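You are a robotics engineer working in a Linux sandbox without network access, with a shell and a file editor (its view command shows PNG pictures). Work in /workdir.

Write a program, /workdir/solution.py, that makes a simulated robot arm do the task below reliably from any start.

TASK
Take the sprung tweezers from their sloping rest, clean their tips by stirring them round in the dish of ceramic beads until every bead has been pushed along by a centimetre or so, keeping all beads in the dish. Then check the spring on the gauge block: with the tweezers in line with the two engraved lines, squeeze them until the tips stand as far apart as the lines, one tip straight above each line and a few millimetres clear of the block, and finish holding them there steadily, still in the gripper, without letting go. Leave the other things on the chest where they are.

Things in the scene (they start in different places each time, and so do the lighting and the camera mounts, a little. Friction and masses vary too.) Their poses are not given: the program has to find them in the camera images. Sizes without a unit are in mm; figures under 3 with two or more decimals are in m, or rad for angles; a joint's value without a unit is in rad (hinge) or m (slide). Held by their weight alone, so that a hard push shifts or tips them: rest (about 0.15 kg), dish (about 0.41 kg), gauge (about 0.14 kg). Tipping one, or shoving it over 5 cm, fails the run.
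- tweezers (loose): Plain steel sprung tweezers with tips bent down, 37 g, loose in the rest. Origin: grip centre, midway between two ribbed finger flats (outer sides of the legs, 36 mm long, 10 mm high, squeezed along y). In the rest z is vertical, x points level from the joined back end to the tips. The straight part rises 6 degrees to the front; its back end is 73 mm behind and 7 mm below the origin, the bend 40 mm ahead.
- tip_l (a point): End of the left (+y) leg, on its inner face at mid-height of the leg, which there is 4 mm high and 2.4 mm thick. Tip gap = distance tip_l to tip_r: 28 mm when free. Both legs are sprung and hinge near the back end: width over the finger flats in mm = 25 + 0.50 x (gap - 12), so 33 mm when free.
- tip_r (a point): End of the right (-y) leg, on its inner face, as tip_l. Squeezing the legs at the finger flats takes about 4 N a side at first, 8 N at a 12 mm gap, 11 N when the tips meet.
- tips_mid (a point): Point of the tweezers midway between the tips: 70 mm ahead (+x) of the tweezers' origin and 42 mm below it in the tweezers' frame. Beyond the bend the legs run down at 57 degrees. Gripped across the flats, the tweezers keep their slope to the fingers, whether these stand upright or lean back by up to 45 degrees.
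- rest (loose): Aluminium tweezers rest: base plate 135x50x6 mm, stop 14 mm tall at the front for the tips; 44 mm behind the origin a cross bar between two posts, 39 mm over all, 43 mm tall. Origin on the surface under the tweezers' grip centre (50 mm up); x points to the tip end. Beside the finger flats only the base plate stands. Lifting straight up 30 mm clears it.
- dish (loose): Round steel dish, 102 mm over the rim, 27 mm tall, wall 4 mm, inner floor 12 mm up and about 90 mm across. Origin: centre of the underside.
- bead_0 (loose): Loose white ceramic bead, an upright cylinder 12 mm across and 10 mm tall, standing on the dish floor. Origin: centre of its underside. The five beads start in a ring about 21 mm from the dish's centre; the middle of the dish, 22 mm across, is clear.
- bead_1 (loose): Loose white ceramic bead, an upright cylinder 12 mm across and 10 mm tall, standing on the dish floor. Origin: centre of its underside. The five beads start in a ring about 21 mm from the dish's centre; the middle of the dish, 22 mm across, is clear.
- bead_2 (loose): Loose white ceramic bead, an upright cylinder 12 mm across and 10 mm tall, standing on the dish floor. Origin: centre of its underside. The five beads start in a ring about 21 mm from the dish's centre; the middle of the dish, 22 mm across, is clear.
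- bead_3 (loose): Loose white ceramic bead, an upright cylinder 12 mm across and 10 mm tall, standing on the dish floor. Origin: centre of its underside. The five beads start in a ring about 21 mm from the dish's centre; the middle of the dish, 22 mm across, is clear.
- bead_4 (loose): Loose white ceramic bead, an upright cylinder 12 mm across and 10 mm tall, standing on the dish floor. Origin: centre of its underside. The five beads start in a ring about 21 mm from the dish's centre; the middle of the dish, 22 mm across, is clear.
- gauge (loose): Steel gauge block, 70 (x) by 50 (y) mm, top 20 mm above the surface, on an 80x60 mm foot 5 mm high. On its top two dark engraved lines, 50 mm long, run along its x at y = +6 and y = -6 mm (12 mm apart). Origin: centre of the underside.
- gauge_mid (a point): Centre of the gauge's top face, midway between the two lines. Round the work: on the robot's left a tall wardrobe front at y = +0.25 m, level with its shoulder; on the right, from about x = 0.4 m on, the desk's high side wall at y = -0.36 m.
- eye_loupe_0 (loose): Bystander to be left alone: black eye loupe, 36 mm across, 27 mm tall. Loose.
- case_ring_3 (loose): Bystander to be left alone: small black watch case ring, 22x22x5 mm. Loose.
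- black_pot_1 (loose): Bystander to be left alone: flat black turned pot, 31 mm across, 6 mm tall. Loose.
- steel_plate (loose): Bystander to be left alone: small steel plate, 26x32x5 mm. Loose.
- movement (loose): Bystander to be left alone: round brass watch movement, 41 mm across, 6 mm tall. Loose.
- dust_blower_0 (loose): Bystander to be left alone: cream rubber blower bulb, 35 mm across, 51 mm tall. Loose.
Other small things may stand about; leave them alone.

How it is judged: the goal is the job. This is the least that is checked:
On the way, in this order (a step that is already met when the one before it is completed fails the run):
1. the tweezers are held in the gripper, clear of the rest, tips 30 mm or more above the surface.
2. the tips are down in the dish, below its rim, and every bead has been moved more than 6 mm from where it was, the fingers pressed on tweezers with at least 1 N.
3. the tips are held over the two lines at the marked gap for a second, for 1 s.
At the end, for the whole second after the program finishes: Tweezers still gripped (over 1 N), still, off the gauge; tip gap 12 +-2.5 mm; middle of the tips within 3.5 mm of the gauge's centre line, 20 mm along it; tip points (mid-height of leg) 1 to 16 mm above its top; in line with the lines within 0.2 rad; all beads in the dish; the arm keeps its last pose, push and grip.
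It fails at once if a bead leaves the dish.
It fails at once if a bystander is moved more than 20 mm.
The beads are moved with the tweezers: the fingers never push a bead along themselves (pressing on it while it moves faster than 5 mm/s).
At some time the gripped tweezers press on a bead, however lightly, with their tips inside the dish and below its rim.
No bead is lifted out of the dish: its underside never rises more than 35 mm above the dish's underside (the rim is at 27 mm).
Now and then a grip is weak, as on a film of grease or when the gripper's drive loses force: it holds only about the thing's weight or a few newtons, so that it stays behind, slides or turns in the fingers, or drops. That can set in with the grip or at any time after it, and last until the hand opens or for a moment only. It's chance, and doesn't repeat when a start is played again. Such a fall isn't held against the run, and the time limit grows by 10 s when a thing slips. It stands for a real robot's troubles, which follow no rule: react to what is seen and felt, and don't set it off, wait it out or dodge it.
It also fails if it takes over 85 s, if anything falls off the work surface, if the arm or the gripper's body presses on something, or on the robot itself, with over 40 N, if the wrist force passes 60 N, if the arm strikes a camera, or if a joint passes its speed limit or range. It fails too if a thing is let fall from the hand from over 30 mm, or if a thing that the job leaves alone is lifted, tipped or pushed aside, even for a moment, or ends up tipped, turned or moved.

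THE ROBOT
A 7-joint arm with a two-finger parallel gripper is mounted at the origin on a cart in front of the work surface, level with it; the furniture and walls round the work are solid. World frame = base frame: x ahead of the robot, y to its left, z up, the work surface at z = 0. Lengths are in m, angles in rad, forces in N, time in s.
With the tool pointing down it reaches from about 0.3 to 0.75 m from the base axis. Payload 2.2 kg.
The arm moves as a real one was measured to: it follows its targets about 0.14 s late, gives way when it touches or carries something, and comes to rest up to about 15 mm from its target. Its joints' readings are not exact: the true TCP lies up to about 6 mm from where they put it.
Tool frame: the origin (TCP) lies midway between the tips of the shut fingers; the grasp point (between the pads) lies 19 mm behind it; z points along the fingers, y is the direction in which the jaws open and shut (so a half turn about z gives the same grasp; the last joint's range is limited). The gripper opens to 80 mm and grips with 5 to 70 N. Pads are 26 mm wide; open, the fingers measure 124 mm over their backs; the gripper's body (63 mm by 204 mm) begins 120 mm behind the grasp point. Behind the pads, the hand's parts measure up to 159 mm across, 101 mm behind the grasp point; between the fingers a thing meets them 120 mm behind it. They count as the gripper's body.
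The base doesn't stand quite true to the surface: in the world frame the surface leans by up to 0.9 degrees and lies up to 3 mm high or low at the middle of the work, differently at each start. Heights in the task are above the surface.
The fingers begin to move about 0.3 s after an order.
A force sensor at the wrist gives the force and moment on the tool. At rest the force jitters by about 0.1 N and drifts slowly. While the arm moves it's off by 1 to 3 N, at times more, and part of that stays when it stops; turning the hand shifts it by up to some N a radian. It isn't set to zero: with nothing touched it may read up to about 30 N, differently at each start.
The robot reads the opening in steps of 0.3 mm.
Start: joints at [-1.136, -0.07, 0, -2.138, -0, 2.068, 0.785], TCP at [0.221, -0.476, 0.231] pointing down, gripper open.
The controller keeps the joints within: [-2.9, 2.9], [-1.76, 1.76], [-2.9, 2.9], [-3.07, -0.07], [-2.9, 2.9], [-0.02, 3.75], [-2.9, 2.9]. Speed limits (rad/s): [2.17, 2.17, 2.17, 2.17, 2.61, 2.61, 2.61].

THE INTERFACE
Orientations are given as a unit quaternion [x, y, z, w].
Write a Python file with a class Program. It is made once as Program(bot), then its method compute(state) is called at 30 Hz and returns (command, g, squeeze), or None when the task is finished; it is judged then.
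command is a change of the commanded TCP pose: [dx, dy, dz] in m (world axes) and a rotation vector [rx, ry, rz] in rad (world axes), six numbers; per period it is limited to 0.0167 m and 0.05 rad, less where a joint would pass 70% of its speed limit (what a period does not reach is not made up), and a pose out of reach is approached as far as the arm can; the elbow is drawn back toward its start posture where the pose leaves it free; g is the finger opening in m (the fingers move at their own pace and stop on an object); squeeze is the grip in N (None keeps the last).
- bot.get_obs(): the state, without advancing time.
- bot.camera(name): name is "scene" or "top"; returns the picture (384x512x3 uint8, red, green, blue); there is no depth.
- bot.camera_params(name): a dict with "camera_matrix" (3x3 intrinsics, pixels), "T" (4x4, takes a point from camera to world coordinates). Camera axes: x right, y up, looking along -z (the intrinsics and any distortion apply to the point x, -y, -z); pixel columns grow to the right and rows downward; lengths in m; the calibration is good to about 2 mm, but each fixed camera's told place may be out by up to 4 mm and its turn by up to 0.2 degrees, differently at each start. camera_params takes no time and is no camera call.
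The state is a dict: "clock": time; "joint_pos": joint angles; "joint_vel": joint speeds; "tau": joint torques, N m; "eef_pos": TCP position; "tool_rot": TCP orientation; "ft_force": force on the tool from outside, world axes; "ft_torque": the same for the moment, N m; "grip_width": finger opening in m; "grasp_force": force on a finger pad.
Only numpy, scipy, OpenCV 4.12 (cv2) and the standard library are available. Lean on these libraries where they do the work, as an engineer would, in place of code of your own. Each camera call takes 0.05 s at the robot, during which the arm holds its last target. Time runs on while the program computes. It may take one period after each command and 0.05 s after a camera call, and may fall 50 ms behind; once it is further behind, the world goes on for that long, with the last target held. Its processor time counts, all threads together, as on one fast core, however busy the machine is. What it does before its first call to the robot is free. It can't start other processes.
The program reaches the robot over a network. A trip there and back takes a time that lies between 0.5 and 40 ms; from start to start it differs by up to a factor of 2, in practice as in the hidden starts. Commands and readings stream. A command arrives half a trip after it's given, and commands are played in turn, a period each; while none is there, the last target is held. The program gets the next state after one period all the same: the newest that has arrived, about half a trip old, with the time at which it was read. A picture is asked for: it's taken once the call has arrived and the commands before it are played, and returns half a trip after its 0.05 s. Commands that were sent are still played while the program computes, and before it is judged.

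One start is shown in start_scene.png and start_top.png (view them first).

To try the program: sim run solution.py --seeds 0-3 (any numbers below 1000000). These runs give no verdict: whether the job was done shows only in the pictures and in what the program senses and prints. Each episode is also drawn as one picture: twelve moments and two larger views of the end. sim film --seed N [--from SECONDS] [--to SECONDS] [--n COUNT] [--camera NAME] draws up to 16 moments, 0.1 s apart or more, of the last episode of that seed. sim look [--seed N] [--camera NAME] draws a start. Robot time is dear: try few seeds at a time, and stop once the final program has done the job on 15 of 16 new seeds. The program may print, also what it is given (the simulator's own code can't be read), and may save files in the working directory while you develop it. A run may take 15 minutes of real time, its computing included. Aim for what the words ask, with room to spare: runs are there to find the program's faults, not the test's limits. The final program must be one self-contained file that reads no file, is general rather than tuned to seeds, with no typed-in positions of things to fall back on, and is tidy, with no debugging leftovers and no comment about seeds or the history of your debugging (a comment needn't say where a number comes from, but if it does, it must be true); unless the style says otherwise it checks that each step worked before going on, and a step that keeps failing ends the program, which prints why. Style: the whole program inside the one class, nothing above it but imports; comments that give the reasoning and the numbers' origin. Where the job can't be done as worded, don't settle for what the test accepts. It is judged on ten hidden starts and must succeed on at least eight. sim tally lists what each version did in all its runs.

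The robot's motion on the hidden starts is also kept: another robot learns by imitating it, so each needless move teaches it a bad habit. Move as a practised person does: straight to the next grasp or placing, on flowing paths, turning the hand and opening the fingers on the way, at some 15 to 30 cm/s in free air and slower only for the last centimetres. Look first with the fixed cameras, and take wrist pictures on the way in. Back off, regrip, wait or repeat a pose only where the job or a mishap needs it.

View /workdir/start_scene.png

View /workdir/start_top.png

```bash
cd /workdir; ls -la; sim --help; sim run --help; sim film --help; sim look --help; nproc; python3 -c "import cv2,scipy,numpy;print(cv2.__version__,scipy.__version__,numpy.__version__)"; python3 -c "import matplotlib"
```

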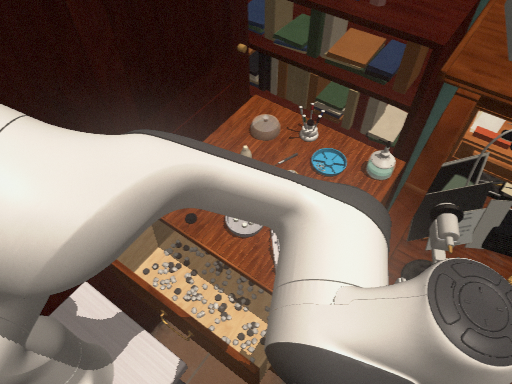

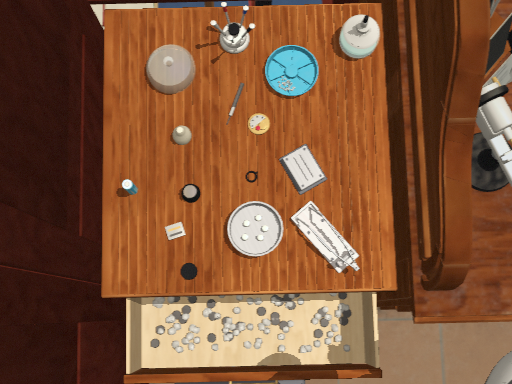

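```text
total 628
drwxr-xr-x  3 agent agent   4096 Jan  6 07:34 .
drwxr-xr-x 23 root  root    4096 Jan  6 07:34 ..
drwxr-xr-x  2 agent agent   4096 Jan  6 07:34 pics
-rw-r--r--  1 agent agent 331612 Jan  1  1970 start_scene.png
-rw-r--r--  1 agent agent 296158 Jan  1  1970 start_top.png
usage: sim [-h] {run,look,film,tally} ...

positional arguments:
  {run,look,film,tally}

options:
  -h, --help            show this help message and exit
usage: sim run [-h] [--seeds SEEDS] [--film] program

positional arguments:
  program

options:
  -h, --help     show this help message and exit
  --seeds SEEDS
  --film
usage: sim film [-h] [--seed SEED] [--from START] [--to STOP] [--n N]
                [--camera CAMERA]

options:
  -h, --help       show this help message and exit
  --seed SEED
  --from START
  --to STOP
  --n N
  --camera CAMERA
usage: sim look [-h] [--seed SEED] [--camera CAMERA]

options:
  -h, --help       show this help message and exit
  --seed SEED
  --camera CAMERA
4
4.12.0 1.16.1 2.3.5
Traceback (most recent call last):
  File "<string>", line 1, in <module>
    import matplotlib
ModuleNotFoundError: No module named 'matplotlib'
```

```bash
cd /workdir; mkdir -p dev data; cat > dev/probe.py <<'E'
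import numpy as np, cv2, os, pickle, time
class Program:
    def __init__(s,bot):
        s.bot=bot
    def compute(s,st):
        b=s.bot
        d={'st':st}
        for n in ('top','scene'):
            d[n]=b.camera(n); d[n+'_p']=b.camera_params(n)
        d['top2']=b.camera('top')
        k=len(os.listdir('/workdir/data'))
        pickle.dump(d,open('/workdir/data/p%02d.pkl'%k,'wb'))
        np.set_printoptions(precision=4,suppress=True)
        print(k,st,d['top_p'],d['scene_p'])
        try: print(b.camera_params('wrist'))
        except Exception as e: print(e)
        return None
E
sim run dev/probe.py --seeds 0-0; ls pics data; sim look --seed 1 --camera top; sim look --seed 2
```

```text
seed 0: ran (1.55 s)
  peaks (forces smoothed over 0.04 s; joint_speed as a share of its limit): {'wrist_N': 0.04, 'joint_speed': 0.0}
  printed:
    0 {'clock': 0.0, 'joint_pos': array([-1.136 , -0.0707,  0.    , -2.1382, -0.    ,  2.0679,  0.785 ]), 'joint_vel': array([-0.0008, -0.0004, -0.0009, -0.0005,  0.0001,  0.0013,  0.0001]), 'tau': array([ -0.1109, -27.251 ,  -0.1745,  22.7063,   0.5546,   2.4348,
            -0.0117]), 'eef_pos': array([ 0.2211, -0.4761,  0.2313]), 'tool_rot': array([ 0.843 , -0.5379,  0.0001,  0.0001]), 'ft_force': array([ 2.3467,  4.2791, -7.1527]), 'ft_torque': array([ 0.1318, -0.0139,  0.032 ]), 'grasp_force': 0.0, 'grip_width': 0.080372} {'camera_matrix': array([[734.0828,   0.    , 252.8286],
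           [  0.    , 734.0828, 192.5087],
           [  0.    ,   0.    ,   1.    ]]), 'T': array([[ 0.004 ,  0.9873, -0.1587,  0.3632],
           [-1.    ,  0.003 , -0.0065, -0.0433],
           [-0.006 ,  0.1587,  0.9873,  1.3614],
           [ 0.    ,  0.    ,  0.    ,  1.    ]])} {'camera_matrix': array([[395.0132,   0.    , 254.1792],
           [  0.    , 395.0132, 187.4893],
           [  0.    ,   0.    ,   1.    ]]), 'T': array([[ 0.5651,  0.6546, -0.5022,  0.0465],
           [-0.8246,  0.4274, -0.3707, -0.4321],
           [-0.028 ,  0.6235,  0.7813,  0.8362],
           [ 0.    ,  0.    ,  0.    ,  1.    ]])}
    cameras: scene, top
1 run
data:
p00.pkl

pics:
picture: /workdir/pics/look_1.png
picture: /workdir/pics/look_2.png
```

```bash
cd /workdir; sim run dev/probe.py --seeds 1-11 | grep -v '^  ' ; ls pics; cat > dev/m.py <<'E'
import pickle,cv2,numpy as np,glob
ims=[pickle.load(open(f,'rb')) for f in sorted(glob.glob('data/p*.pkl'))]
for n in ('top','scene'):
    a=[d[n][:,:,::-1] for d in ims]
    cv2.imwrite(f'pics/all_{n}.png',np.vstack([np.hstack(a[i:i+3]) for i in range(0,12,3)]))
d=ims[0]
print(np.abs(d['top'].astype(int)-d['top2']).mean())
for d in ims: print(d['top_p']['T'][:3,3].round(3),d['top_p']['camera_matrix'][0].round(1),d['scene_p']['T'][:3,3].round(3))
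E
python3 dev/m.py
```

View /workdir/pics/all_top.png

View /workdir/pics/all_scene.png

```text
seed 1: ran (1.52 s)
seed 2: ran (1.57 s)
seed 3: ran (1.56 s)
seed 4: ran (1.57 s)
seed 5: ran (1.53 s)
seed 6: ran (1.55 s)
seed 7: ran (1.52 s)
seed 8: ran (1.52 s)
seed 9: ran (1.53 s)
seed 10: ran (1.52 s)
seed 11: ran (1.57 s)
11 run
look_1.png
look_2.png
1.1769036187065973
[ 0.363 -0.043  1.361] [734.1   0.  252.8] [ 0.046 -0.432  0.836]
[ 0.382 -0.042  1.358] [734.1   0.  252.8] [ 0.072 -0.407  0.847]
[ 0.346 -0.064  1.381] [734.1   0.  252.8] [ 0.04  -0.436  0.841]
[ 0.345 -0.056  1.372] [734.1   0.  252.8] [ 0.039 -0.419  0.84 ]
[ 0.379 -0.041  1.358] [734.1   0.  252.8] [ 0.065 -0.402  0.869]
[ 0.364 -0.067  1.387] [734.1   0.  252.8] [ 0.073 -0.401  0.869]
[ 0.341 -0.062  1.382] [734.1   0.  252.8] [ 0.052 -0.409  0.833]
[ 0.357 -0.05   1.352] [734.1   0.  252.8] [ 0.027 -0.43   0.828]
[ 0.347 -0.035  1.373] [734.1   0.  252.8] [ 0.035 -0.406  0.861]
[ 0.367 -0.055  1.389] [734.1   0.  252.8] [ 0.042 -0.411  0.841]
[ 0.351 -0.043  1.38 ] [734.1   0.  252.8] [ 0.052 -0.389  0.844]
[ 0.335 -0.039  1.349] [734.1   0.  252.8] [ 0.029 -0.398  0.855]
```

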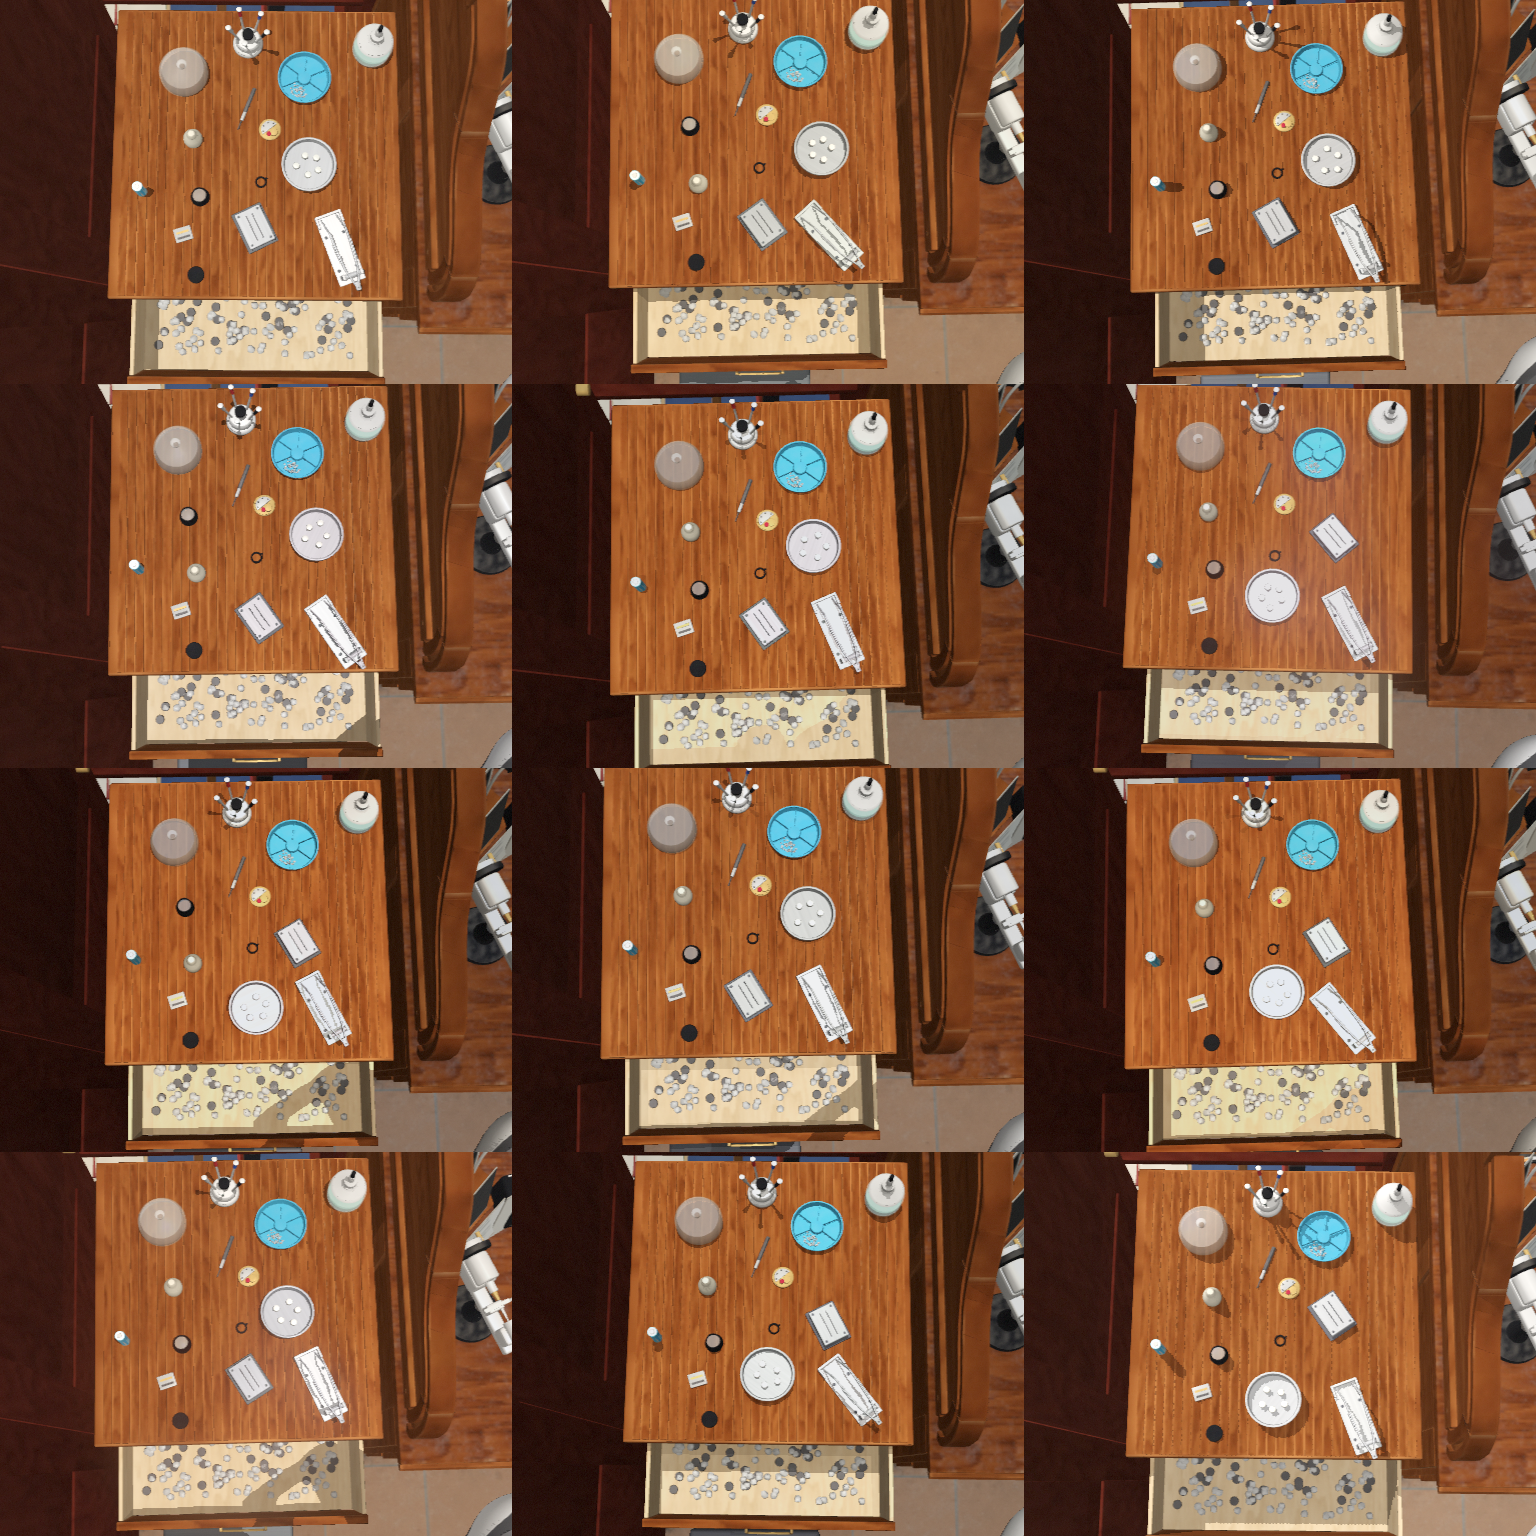

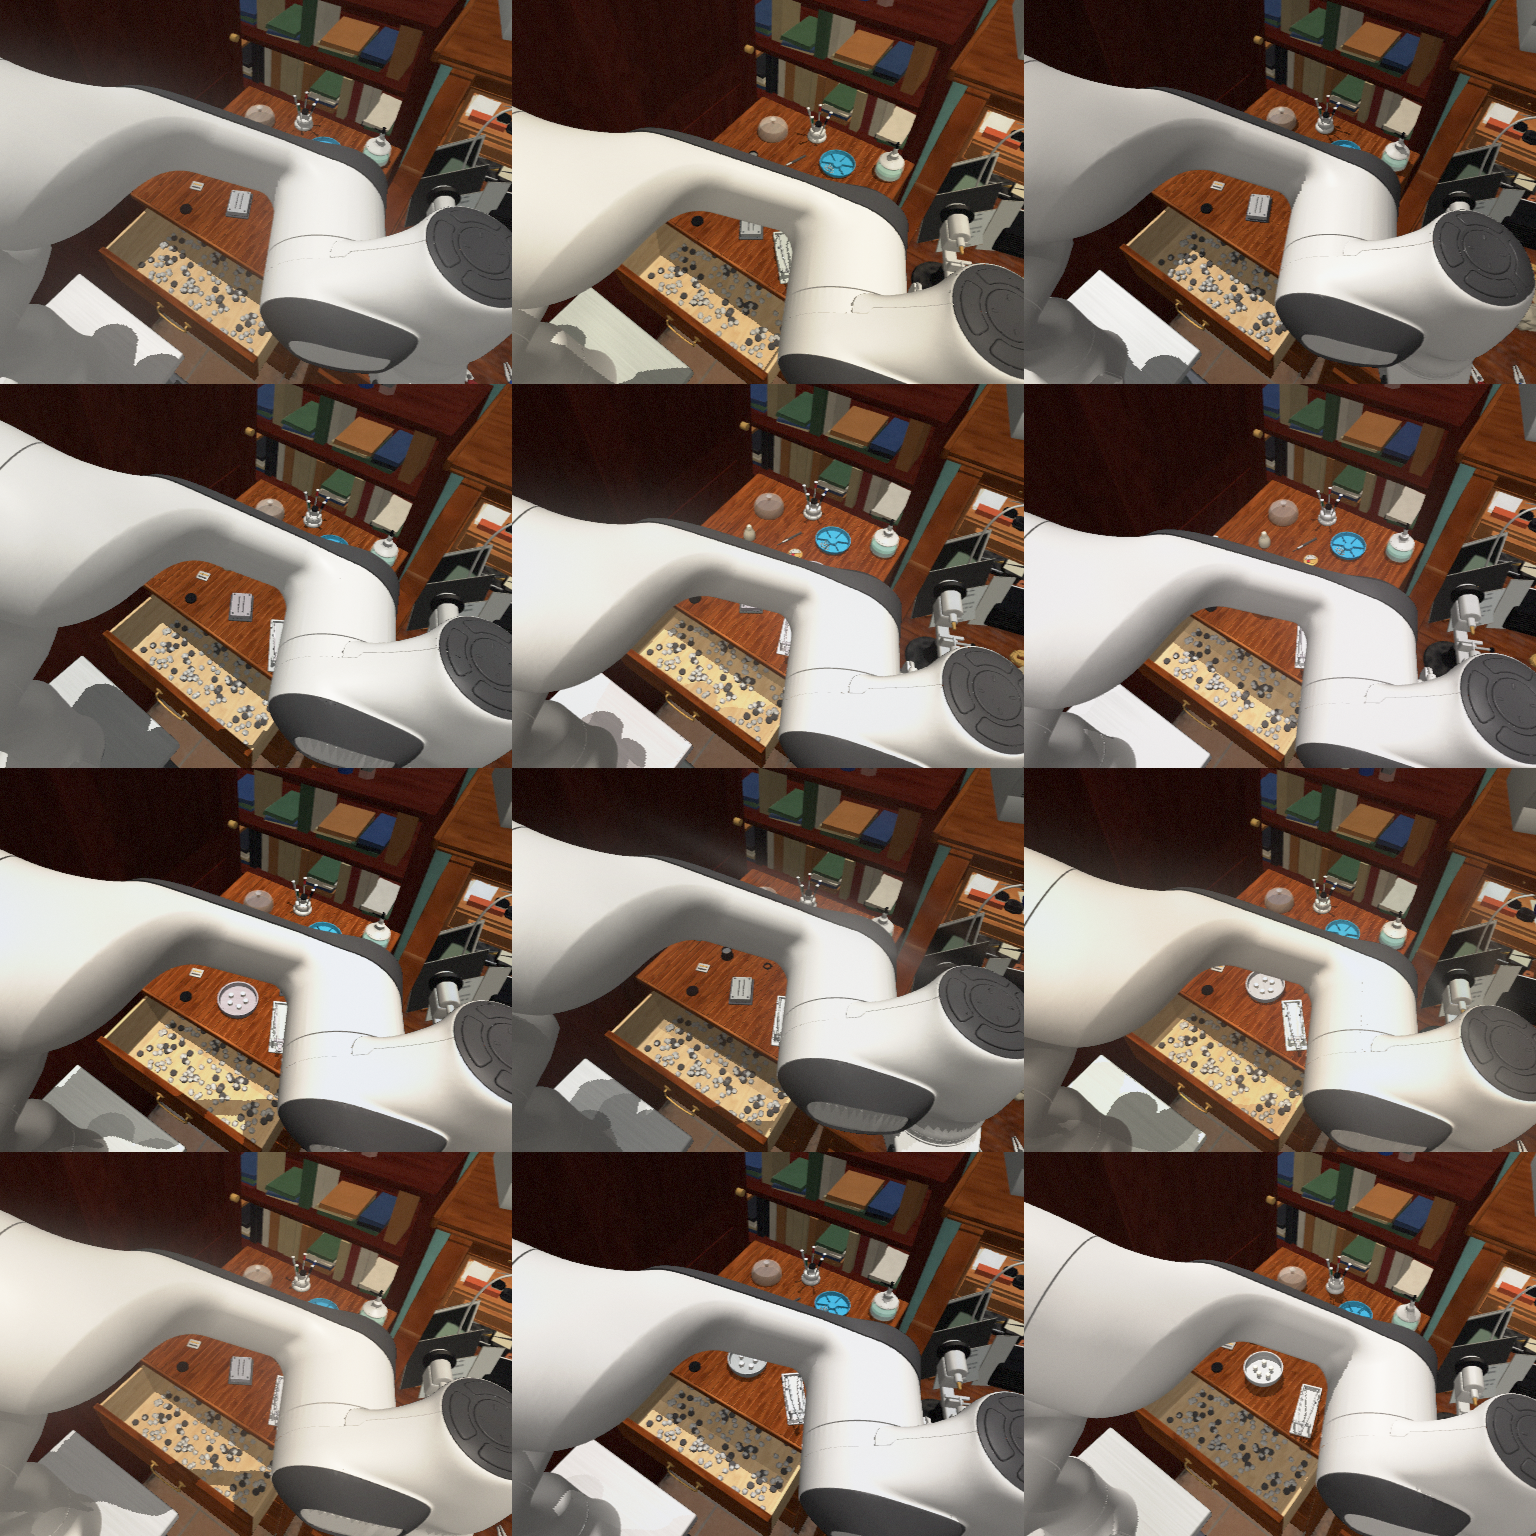

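```bash
cd /workdir; cat > dev/m2.py <<'E'
import pickle,cv2,numpy as np,glob
ims=[pickle.load(open(f,'rb')) for f in sorted(glob.glob('data/p*.pkl'))]
def ortho(im,p,x0,x1,y0,y1,z,s):
    xs=np.arange(x1,x0,-s);ys=np.arange(y1,y0,-s)
    Y,X=np.meshgrid(ys,xs)
    P=np.stack([X,Y,X*0+z],-1)
    T=p['T'];K=p['camera_matrix']
    c=(P-T[:3,3])@T[:3,:3]
    u=K[0,0]*c[...,0]/-c[...,2]+K[0,2];v=K[1,1]*-c[...,1]/-c[...,2]+K[1,2]
    return cv2.remap(im,u.astype('f'),v.astype('f'),cv2.INTER_CUBIC)
a=[ortho(d['top'][:,:,::-1],d['top_p'],.36,.70,-.28,.04,0.0,.0004) for d in ims]
cv2.imwrite('pics/z.png',np.vstack([np.hstack([a[0],a[2]]),np.hstack([a[8],a[11]])]))
E
python3 dev/m2.py
```

View /workdir/pics/z.png

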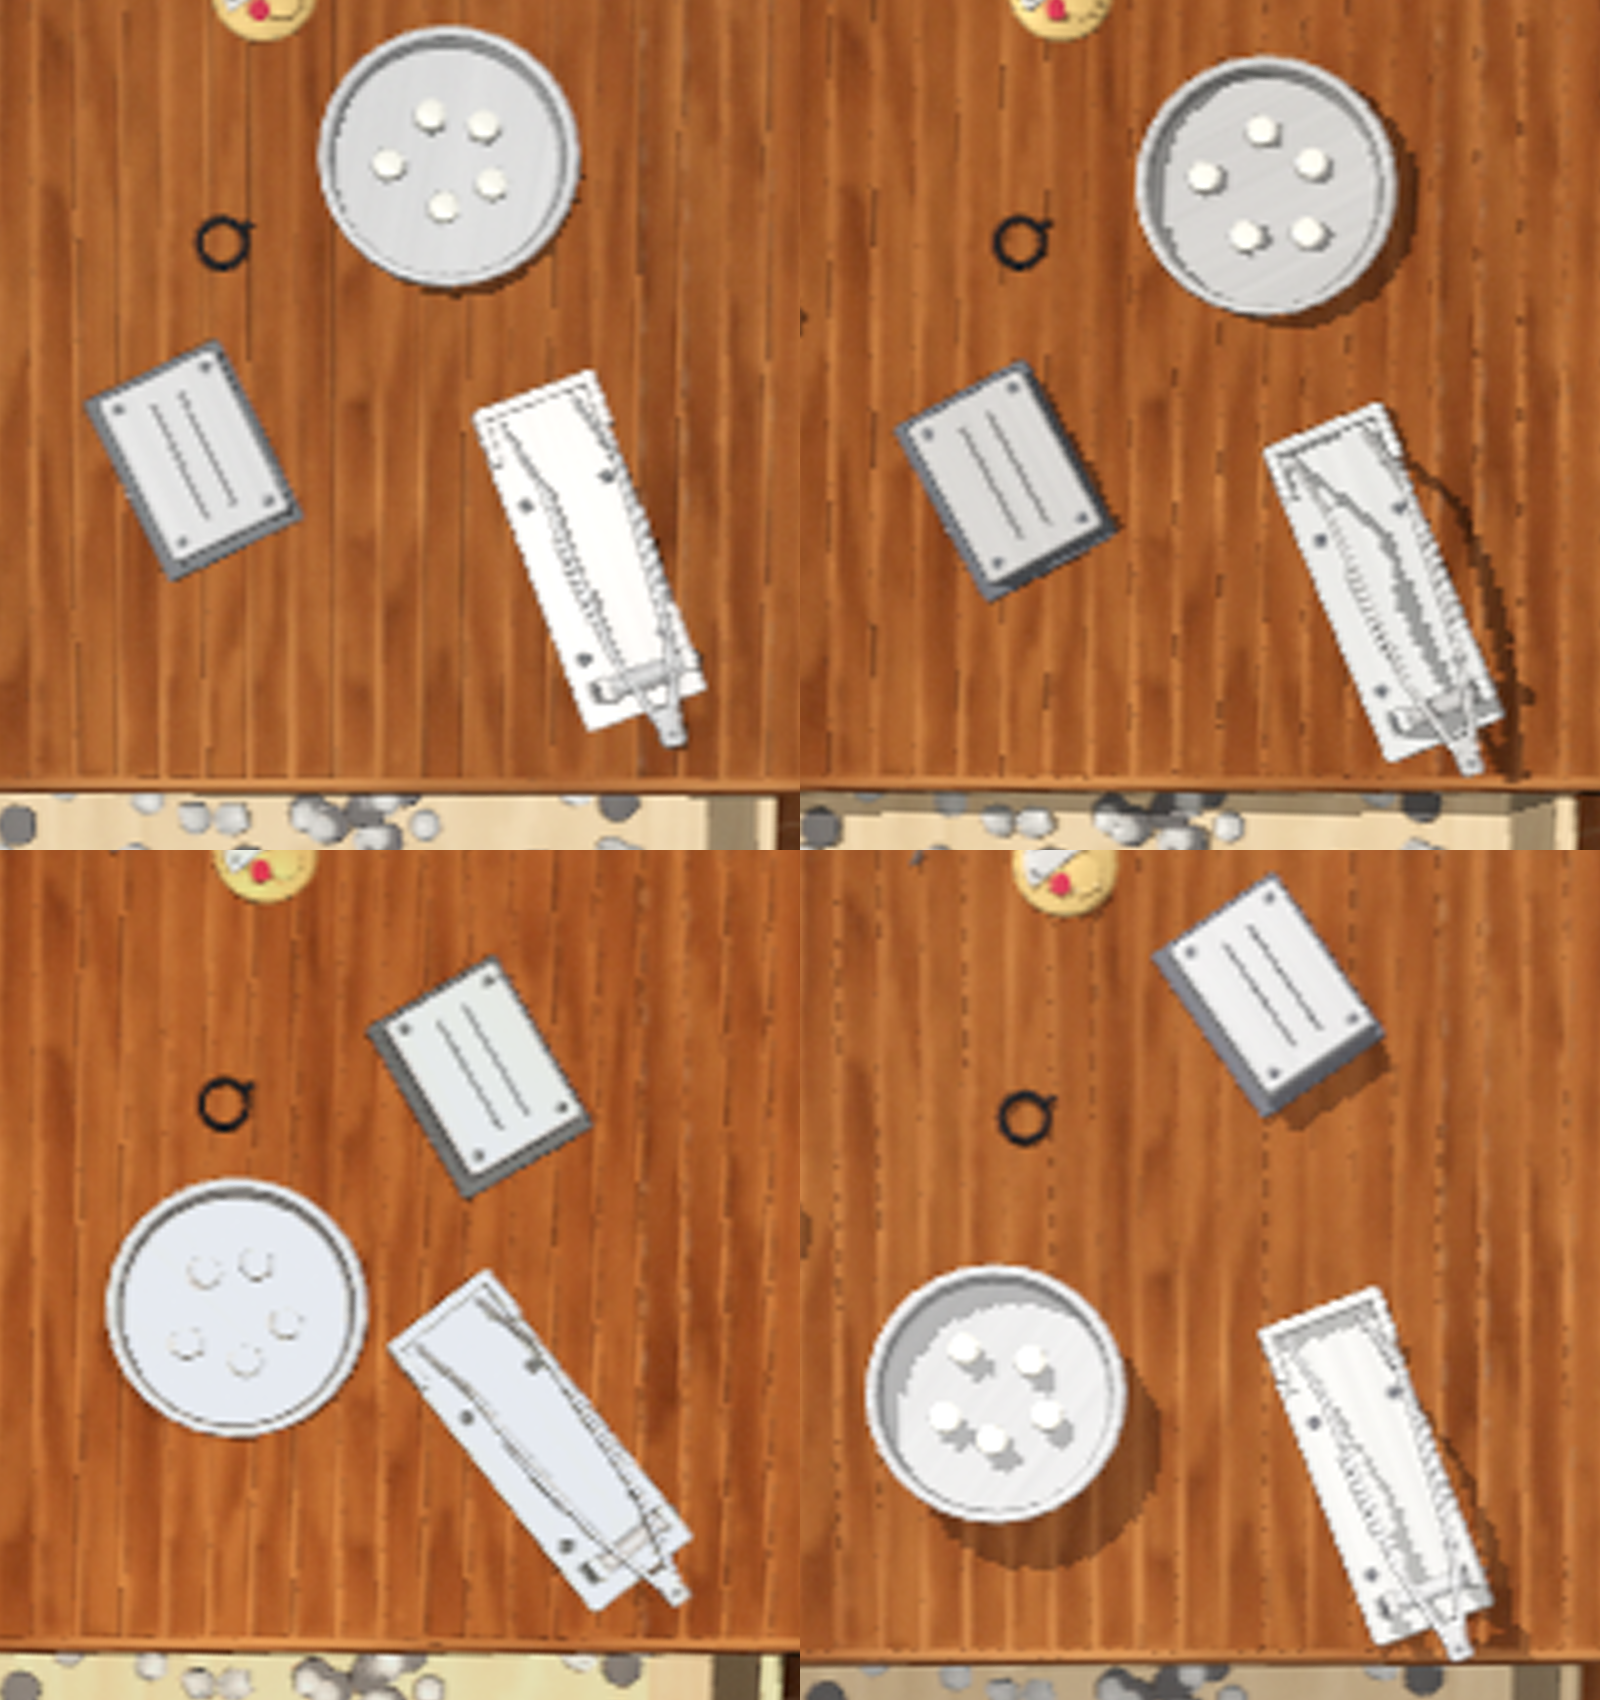

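```bash
cd /workdir; cat > dev/vis.py <<'E'
import numpy as np, cv2
def project(p,P):
    T=p['T'];K=p['camera_matrix']
    c=(np.asarray(P)-T[:3,3])@T[:3,:3]
    return np.stack([K[0,0]*c[...,0]/-c[...,2]+K[0,2],K[1,1]*c[...,1]/c[...,2]+K[1,2]],-1)
def sample(im,p,P,interp=cv2.INTER_LINEAR):
    uv=project(p,P).astype('f')
    return cv2.remap(im,uv[...,0],uv[...,1],interp,borderMode=cv2.BORDER_REPLICATE)
def Rz(a): return np.array([[np.cos(a),-np.sin(a),0],[np.sin(a),np.cos(a),0],[0,0,1]])
def local(im,p,pose,z,hx,hy,s):
    X,Y=np.meshgrid(np.arange(-hx,hx,s),np.arange(hy,-hy,-s))
    P=np.stack([X,Y,X*0+z],-1)@Rz(pose[2]).T+[pose[0],pose[1],0]
    return sample(im,p,P,cv2.INTER_CUBIC)
def rect(l,w,z):
    P=[];N=[]
    for s in (-1,1):
        for t in np.arange(-l/2+.004,l/2-.003,.002): P.append((t,s*w/2,z));N.append((0,s,0))
        for t in np.arange(-w/2+.004,w/2-.003,.002): P.append((s*l/2,t,z));N.append((s,0,0))
    return np.array(P),np.array(N,float)
def circ(r,z):
    a=np.linspace(0,2*np.pi,120,endpoint=False);N=np.stack([np.cos(a),np.sin(a),0*a],1)
    return N*r+[0,0,z],N
def fit(ch,p,model,pose):
    P,N=model;pose=np.array(pose,float)
    for reach in (.007,.004,.003):
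        R=Rz(pose[2]);t=np.arange(-reach,reach+1e-6,.00025)
        W=P@R.T+[pose[0],pose[1],0];n=N@R.T
        prof=sample(ch,p,W[:,None]+t[None,:,None]*n[:,None])
        g=np.maximum(prof[:,:-1]-prof[:,1:],0)**2
        d=(g@(t[1:]+t[:-1])/2)/(g.sum(1)+1e-6)
        drop=prof[:,0]-prof[:,-1]
        J=np.stack([n[:,0],n[:,1],P[:,0]*N[:,1]-P[:,1]*N[:,0]],1)
        w0=(drop>25)*1.;w=w0
        for _ in range(5):
            x=np.linalg.lstsq(J*w[:,None],d*w,rcond=1e-6)[0];r=d-J@x
            w=w0/np.sqrt(1+(r/.0007)**2)
        pose+=x
    return pose,np.mean((np.abs(r)<.0012)*w0),np.median(r)
def find(im,p):
    s=.002
    X,Y=np.meshgrid(np.arange(.3,.8,s),np.arange(-.36,.25,s),indexing='ij')
    o=sample(im,p,np.stack([X,Y,X*0+.01],-1)).astype('f')
    m=((o.min(2)>.68*o.max(2))&(o.max(2)>45)).astype('u1')
    m=cv2.morphologyEx(m,cv2.MORPH_CLOSE,np.ones((2,2)))
    core=cv2.erode(m,cv2.getStructuringElement(cv2.MORPH_ELLIPSE,(15,15)))
    ch=im[:,:,2].astype('f')
    M={'rest':rect(.135,.05,.006),'gauge':rect(.07,.05,.02),'dish':circ(.051,.027)}
    best={}
    for c in cv2.findContours(core,cv2.RETR_EXTERNAL,cv2.CHAIN_APPROX_NONE)[0]:
        if cv2.contourArea(c)<50: continue
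        b=cv2.boxPoints(cv2.minAreaRect(c))[:,::-1]*s+[.3,-.36]
        e=max(b[1]-b[0],b[2]-b[1],key=np.linalg.norm)
        pose=[*b.mean(0),np.arctan(e[1]/(e[0]+1e-9))]
        for k in M:
            r=fit(ch,p,M[k],pose)
            best.setdefault(k,[]).append(r)
    return {k:sorted(v,key=lambda r:-r[1]) for k,v in best.items()},m
if __name__=='__main__':
    import pickle,glob,time
    np.set_printoptions(precision=4,suppress=True)
    acc={'rest':[],'gauge':[],'dish':[]};ms=[]
    for f in sorted(glob.glob('data/p*.pkl')):
        d=pickle.load(open(f,'rb'));t=time.time();b,m=find(d['top'],d['top_p']);ms.append(m*255)
        print(round(time.time()-t,3),*[f'{k} {v[0][0]} {v[0][1]:.2f} {v[1][1]:.2f} {v[0][2]*1e3:.2f}' for k,v in b.items()])
        for k,z in (('rest',.006),('gauge',.02),('dish',.027)):
            acc[k].append(local(d['top'],d['top_p'],b[k][0][0],z,.1,.06,.0002).astype('f'))
        if len(ms)==1: r50=[]
        r50.append(local(d['top'],d['top_p'],b['rest'][0][0],.046,.1,.06,.0002).astype('f'))
    a=[np.mean(v,0) for v in acc.values()]+[np.mean(r50,0)]
    cv2.imwrite('pics/z.png',np.vstack([np.hstack(a[:2]),np.hstack(a[:1:-1])])[:,:,::-1])
    cv2.imwrite('pics/m.png',np.vstack([np.hstack(ms[i:i+4]) for i in (0,4,8)]))
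E
python3 dev/vis.py
cat > dev/kin.py <<'E'
import numpy as np
from scipy.spatial.transform import Rotation as Ro
DH=[(0,.333,0),(0,0,-np.pi/2),(0,.316,np.pi/2),(.0825,0,np.pi/2),(-.0825,.384,-np.pi/2),(0,0,np.pi/2),(.088,0,np.pi/2)]
def fk(q,L=.0,all=False):
    T=np.eye(4);Ts=[]
    for (a,d,al),t in zip(DH,q):
        ca,sa,c,s=np.cos(al),np.sin(al),np.cos(t),np.sin(t)
        T=T@np.array([[c,-s,0,a],[s*ca,c*ca,-sa,-sa*d],[s*sa,c*sa,ca,ca*d],[0,0,0,1]]);Ts.append(T)
    E=np.eye(4);E[:3,:3]=Ro.from_rotvec([0,0,-np.pi/4]).as_matrix();E[2,3]=.107+L
    return (T@E,Ts) if all else T@E
q0=np.array([-1.136,-0.0707,0,-2.1382,0,2.0679,.785])
L=fk(q0)[2,3]-.2313
def ik(p,R,q=q0):
    q=q.copy()
    for i in range(300):
        T,Ts=fk(q,L,True)
        e=np.r_[p-T[:3,3],Ro.from_matrix(R@T[:3,:3].T).as_rotvec()]
        J=np.array([np.r_[np.cross(t[:3,2],T[:3,3]-t[:3,3]),t[:3,2]] for t in Ts]).T
        Ji=np.linalg.pinv(J);q+=.1*Ji@e+.03*(np.eye(7)-Ji@J)@(q0-q)
    return q
if __name__=='__main__':
    np.set_printoptions(precision=2,suppress=True)
    print(fk(q0),L)
    for lean in (0,20,30,45):
      for (x,y,z,yaw) in((.44,-.18,.035,25),(.44,-.18,.035,45),(.42,-.08,.05,30),(.57,-.18,.05,30)):
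        R=Ro.from_euler('ZYX',[yaw,-lean,180],degrees=True).as_matrix()
        print(lean,x,y,yaw,R[:,2],ik(np.array([x,y,z]),R))
E
python3 dev/kin.py
```

View /workdir/pics/z.png

```text
0.081 rest [ 0.4792 -0.1945  0.3503] 0.91 0.41 0.29 gauge [ 0.5163 -0.0371  0.4529] 1.00 0.67 -0.14 dish [ 0.6324 -0.1373  1.5708] 1.00 0.17 -0.03
0.046 rest [ 0.4678 -0.17    0.7236] 0.99 0.41 -0.05 gauge [ 0.4916 -0.0477  0.6097] 0.99 0.62 0.50 dish [ 0.6268 -0.1593  0.    ] 1.00 0.40 -0.33
0.043 rest [ 0.4664 -0.1924  0.3828] 0.92 0.41 0.16 gauge [ 0.5078 -0.0418  0.4939] 1.00 0.70 0.06 dish [ 0.6205 -0.1445 -1.1071] 1.00 0.22 -0.08
0.048 rest [ 0.456  -0.1969  0.5777] 0.97 0.40 -0.06 gauge [ 0.4841 -0.0554  0.6044] 0.98 0.66 -0.16 dish [ 0.6375 -0.1648  0.    ] 1.00 0.22 -0.09
0.052 rest [ 0.4826 -0.1875  0.376 ] 0.92 0.40 0.22 gauge [ 0.501  -0.0526  0.5889] 1.00 0.67 -0.09 dish [ 0.6395 -0.148  -0.7854] 1.00 0.37 -0.24
0.049 rest [ 0.4742 -0.1937  0.4984] 0.94 0.44 0.20 gauge [ 0.638  -0.1627  0.7069] 1.00 0.64 0.05 dish [ 0.5213 -0.0475 -0.7854] 1.00 0.29 -0.12
0.051 rest [ 0.4806 -0.1798  0.4566] 0.96 0.43 -0.07 gauge [ 0.6058 -0.1351  0.5165] 1.00 0.68 -0.12 dish [ 0.481  -0.0538 -0.    ] 0.99 0.38 -0.37
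0.047 rest [ 0.4776 -0.178   0.4347] 0.96 0.42 0.06 gauge [ 0.4945 -0.0384  0.5386] 1.00 0.69 -0.04 dish [ 0.6427 -0.1506  1.5708] 1.00 0.23 -0.06
0.048 rest [ 0.4631 -0.175   0.6616] 0.95 0.42 0.18 gauge [ 0.6091 -0.1514  0.5283] 1.00 0.65 -0.03 dish [ 0.5139 -0.054   1.5708] 1.00 0.39 -0.17
0.044 rest [ 0.4878 -0.1941  0.4056] 0.94 0.42 0.13 gauge [ 0.5018 -0.0594  0.5506] 1.00 0.64 -0.05 dish [ 0.6244 -0.1348 -1.1071] 1.00 0.39 -0.30
0.04 rest [ 0.4886 -0.1904  0.6552] 0.95 0.47 0.22 gauge [ 0.6119 -0.1505  0.4728] 1.00 0.65 0.09 dish [ 0.5143 -0.036   0.    ] 1.00 0.12 -0.21
0.047 rest [ 0.4529 -0.1894  0.3591] 0.93 0.42 0.18 gauge [ 0.6419 -0.1467  0.604 ] 1.00 0.65 0.14 dish [ 0.4799 -0.038   1.5708] 1.00 0.41 -0.22
[[ 0.42 -0.91  0.    0.22]
 [-0.91 -0.42 -0.   -0.48]
 [ 0.    0.   -1.    0.44]
 [ 0.    0.    0.    1.  ]] 0.20531664034075525
0 0.44 -0.18 25 [ 0. -0. -1.] [-0.83  0.14  0.43 -2.48 -0.11  2.61  0.04]
0 0.44 -0.18 45 [ 0. -0. -1.] [-0.87  0.14  0.47 -2.48 -0.13  2.6  -0.3 ]
0 0.42 -0.08 30 [ 0. -0. -1.] [-0.64 -0.03  0.45 -2.64  0.03  2.61  0.05]
0 0.57 -0.18 30 [ 0. -0. -1.] [-0.73  0.42  0.44 -2.03 -0.26  2.4   0.13]
20 0.44 -0.18 25 [ 0.31  0.14 -0.94] [-0.91  0.08  0.49 -2.63  0.83  2.83 -0.87]
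20 0.44 -0.18 45 [ 0.24  0.24 -0.94] [-1.02  0.12  0.51 -2.55  0.64  2.67 -1.08]
20 0.42 -0.08 30 [ 0.3   0.17 -0.94] [-0.52 -0.1   0.33 -2.79  0.98  2.83 -0.84]
20 0.57 -0.18 30 [ 0.3   0.17 -0.94] [-1.21  0.42  0.8  -2.28 -0.02  2.78 -0.2 ]
30 0.44 -0.18 25 [ 0.45  0.21 -0.87] [-0.87  0.08  0.38 -2.62  1.3   2.75 -1.36]
30 0.44 -0.18 45 [ 0.35  0.35 -0.87] [-1.05  0.15  0.46 -2.53  0.92  2.57 -1.41]
30 0.42 -0.08 30 [ 0.43  0.25 -0.87] [-0.66 -0.1   0.41 -2.79  1.46  2.74 -1.35]
30 0.57 -0.18 30 [ 0.43  0.25 -0.87] [-1.57  0.64  1.06 -2.36 -0.3   2.92 -0.12]
45 0.44 -0.18 25 [ 0.64  0.3  -0.71] [-0.9   0.13  0.24 -2.63  1.62  2.49 -1.81]
45 0.44 -0.18 45 [ 0.5   0.5  -0.71] [-1.16  0.25  0.41 -2.48  1.12  2.36 -1.73]
45 0.42 -0.08 30 [ 0.61  0.35 -0.71] [-0.81 -0.05  0.35 -2.82  1.76  2.48 -1.82]
45 0.57 -0.18 30 [ 0.61  0.35 -0.71] [-0.97  0.36  0.48 -2.3   1.4   2.63 -1.55]
[ WARN:0@4.059] global loadsave.cpp:1063 imwrite_ Unsupported depth image for selected encoder is fallbacked to CV_8U.
```

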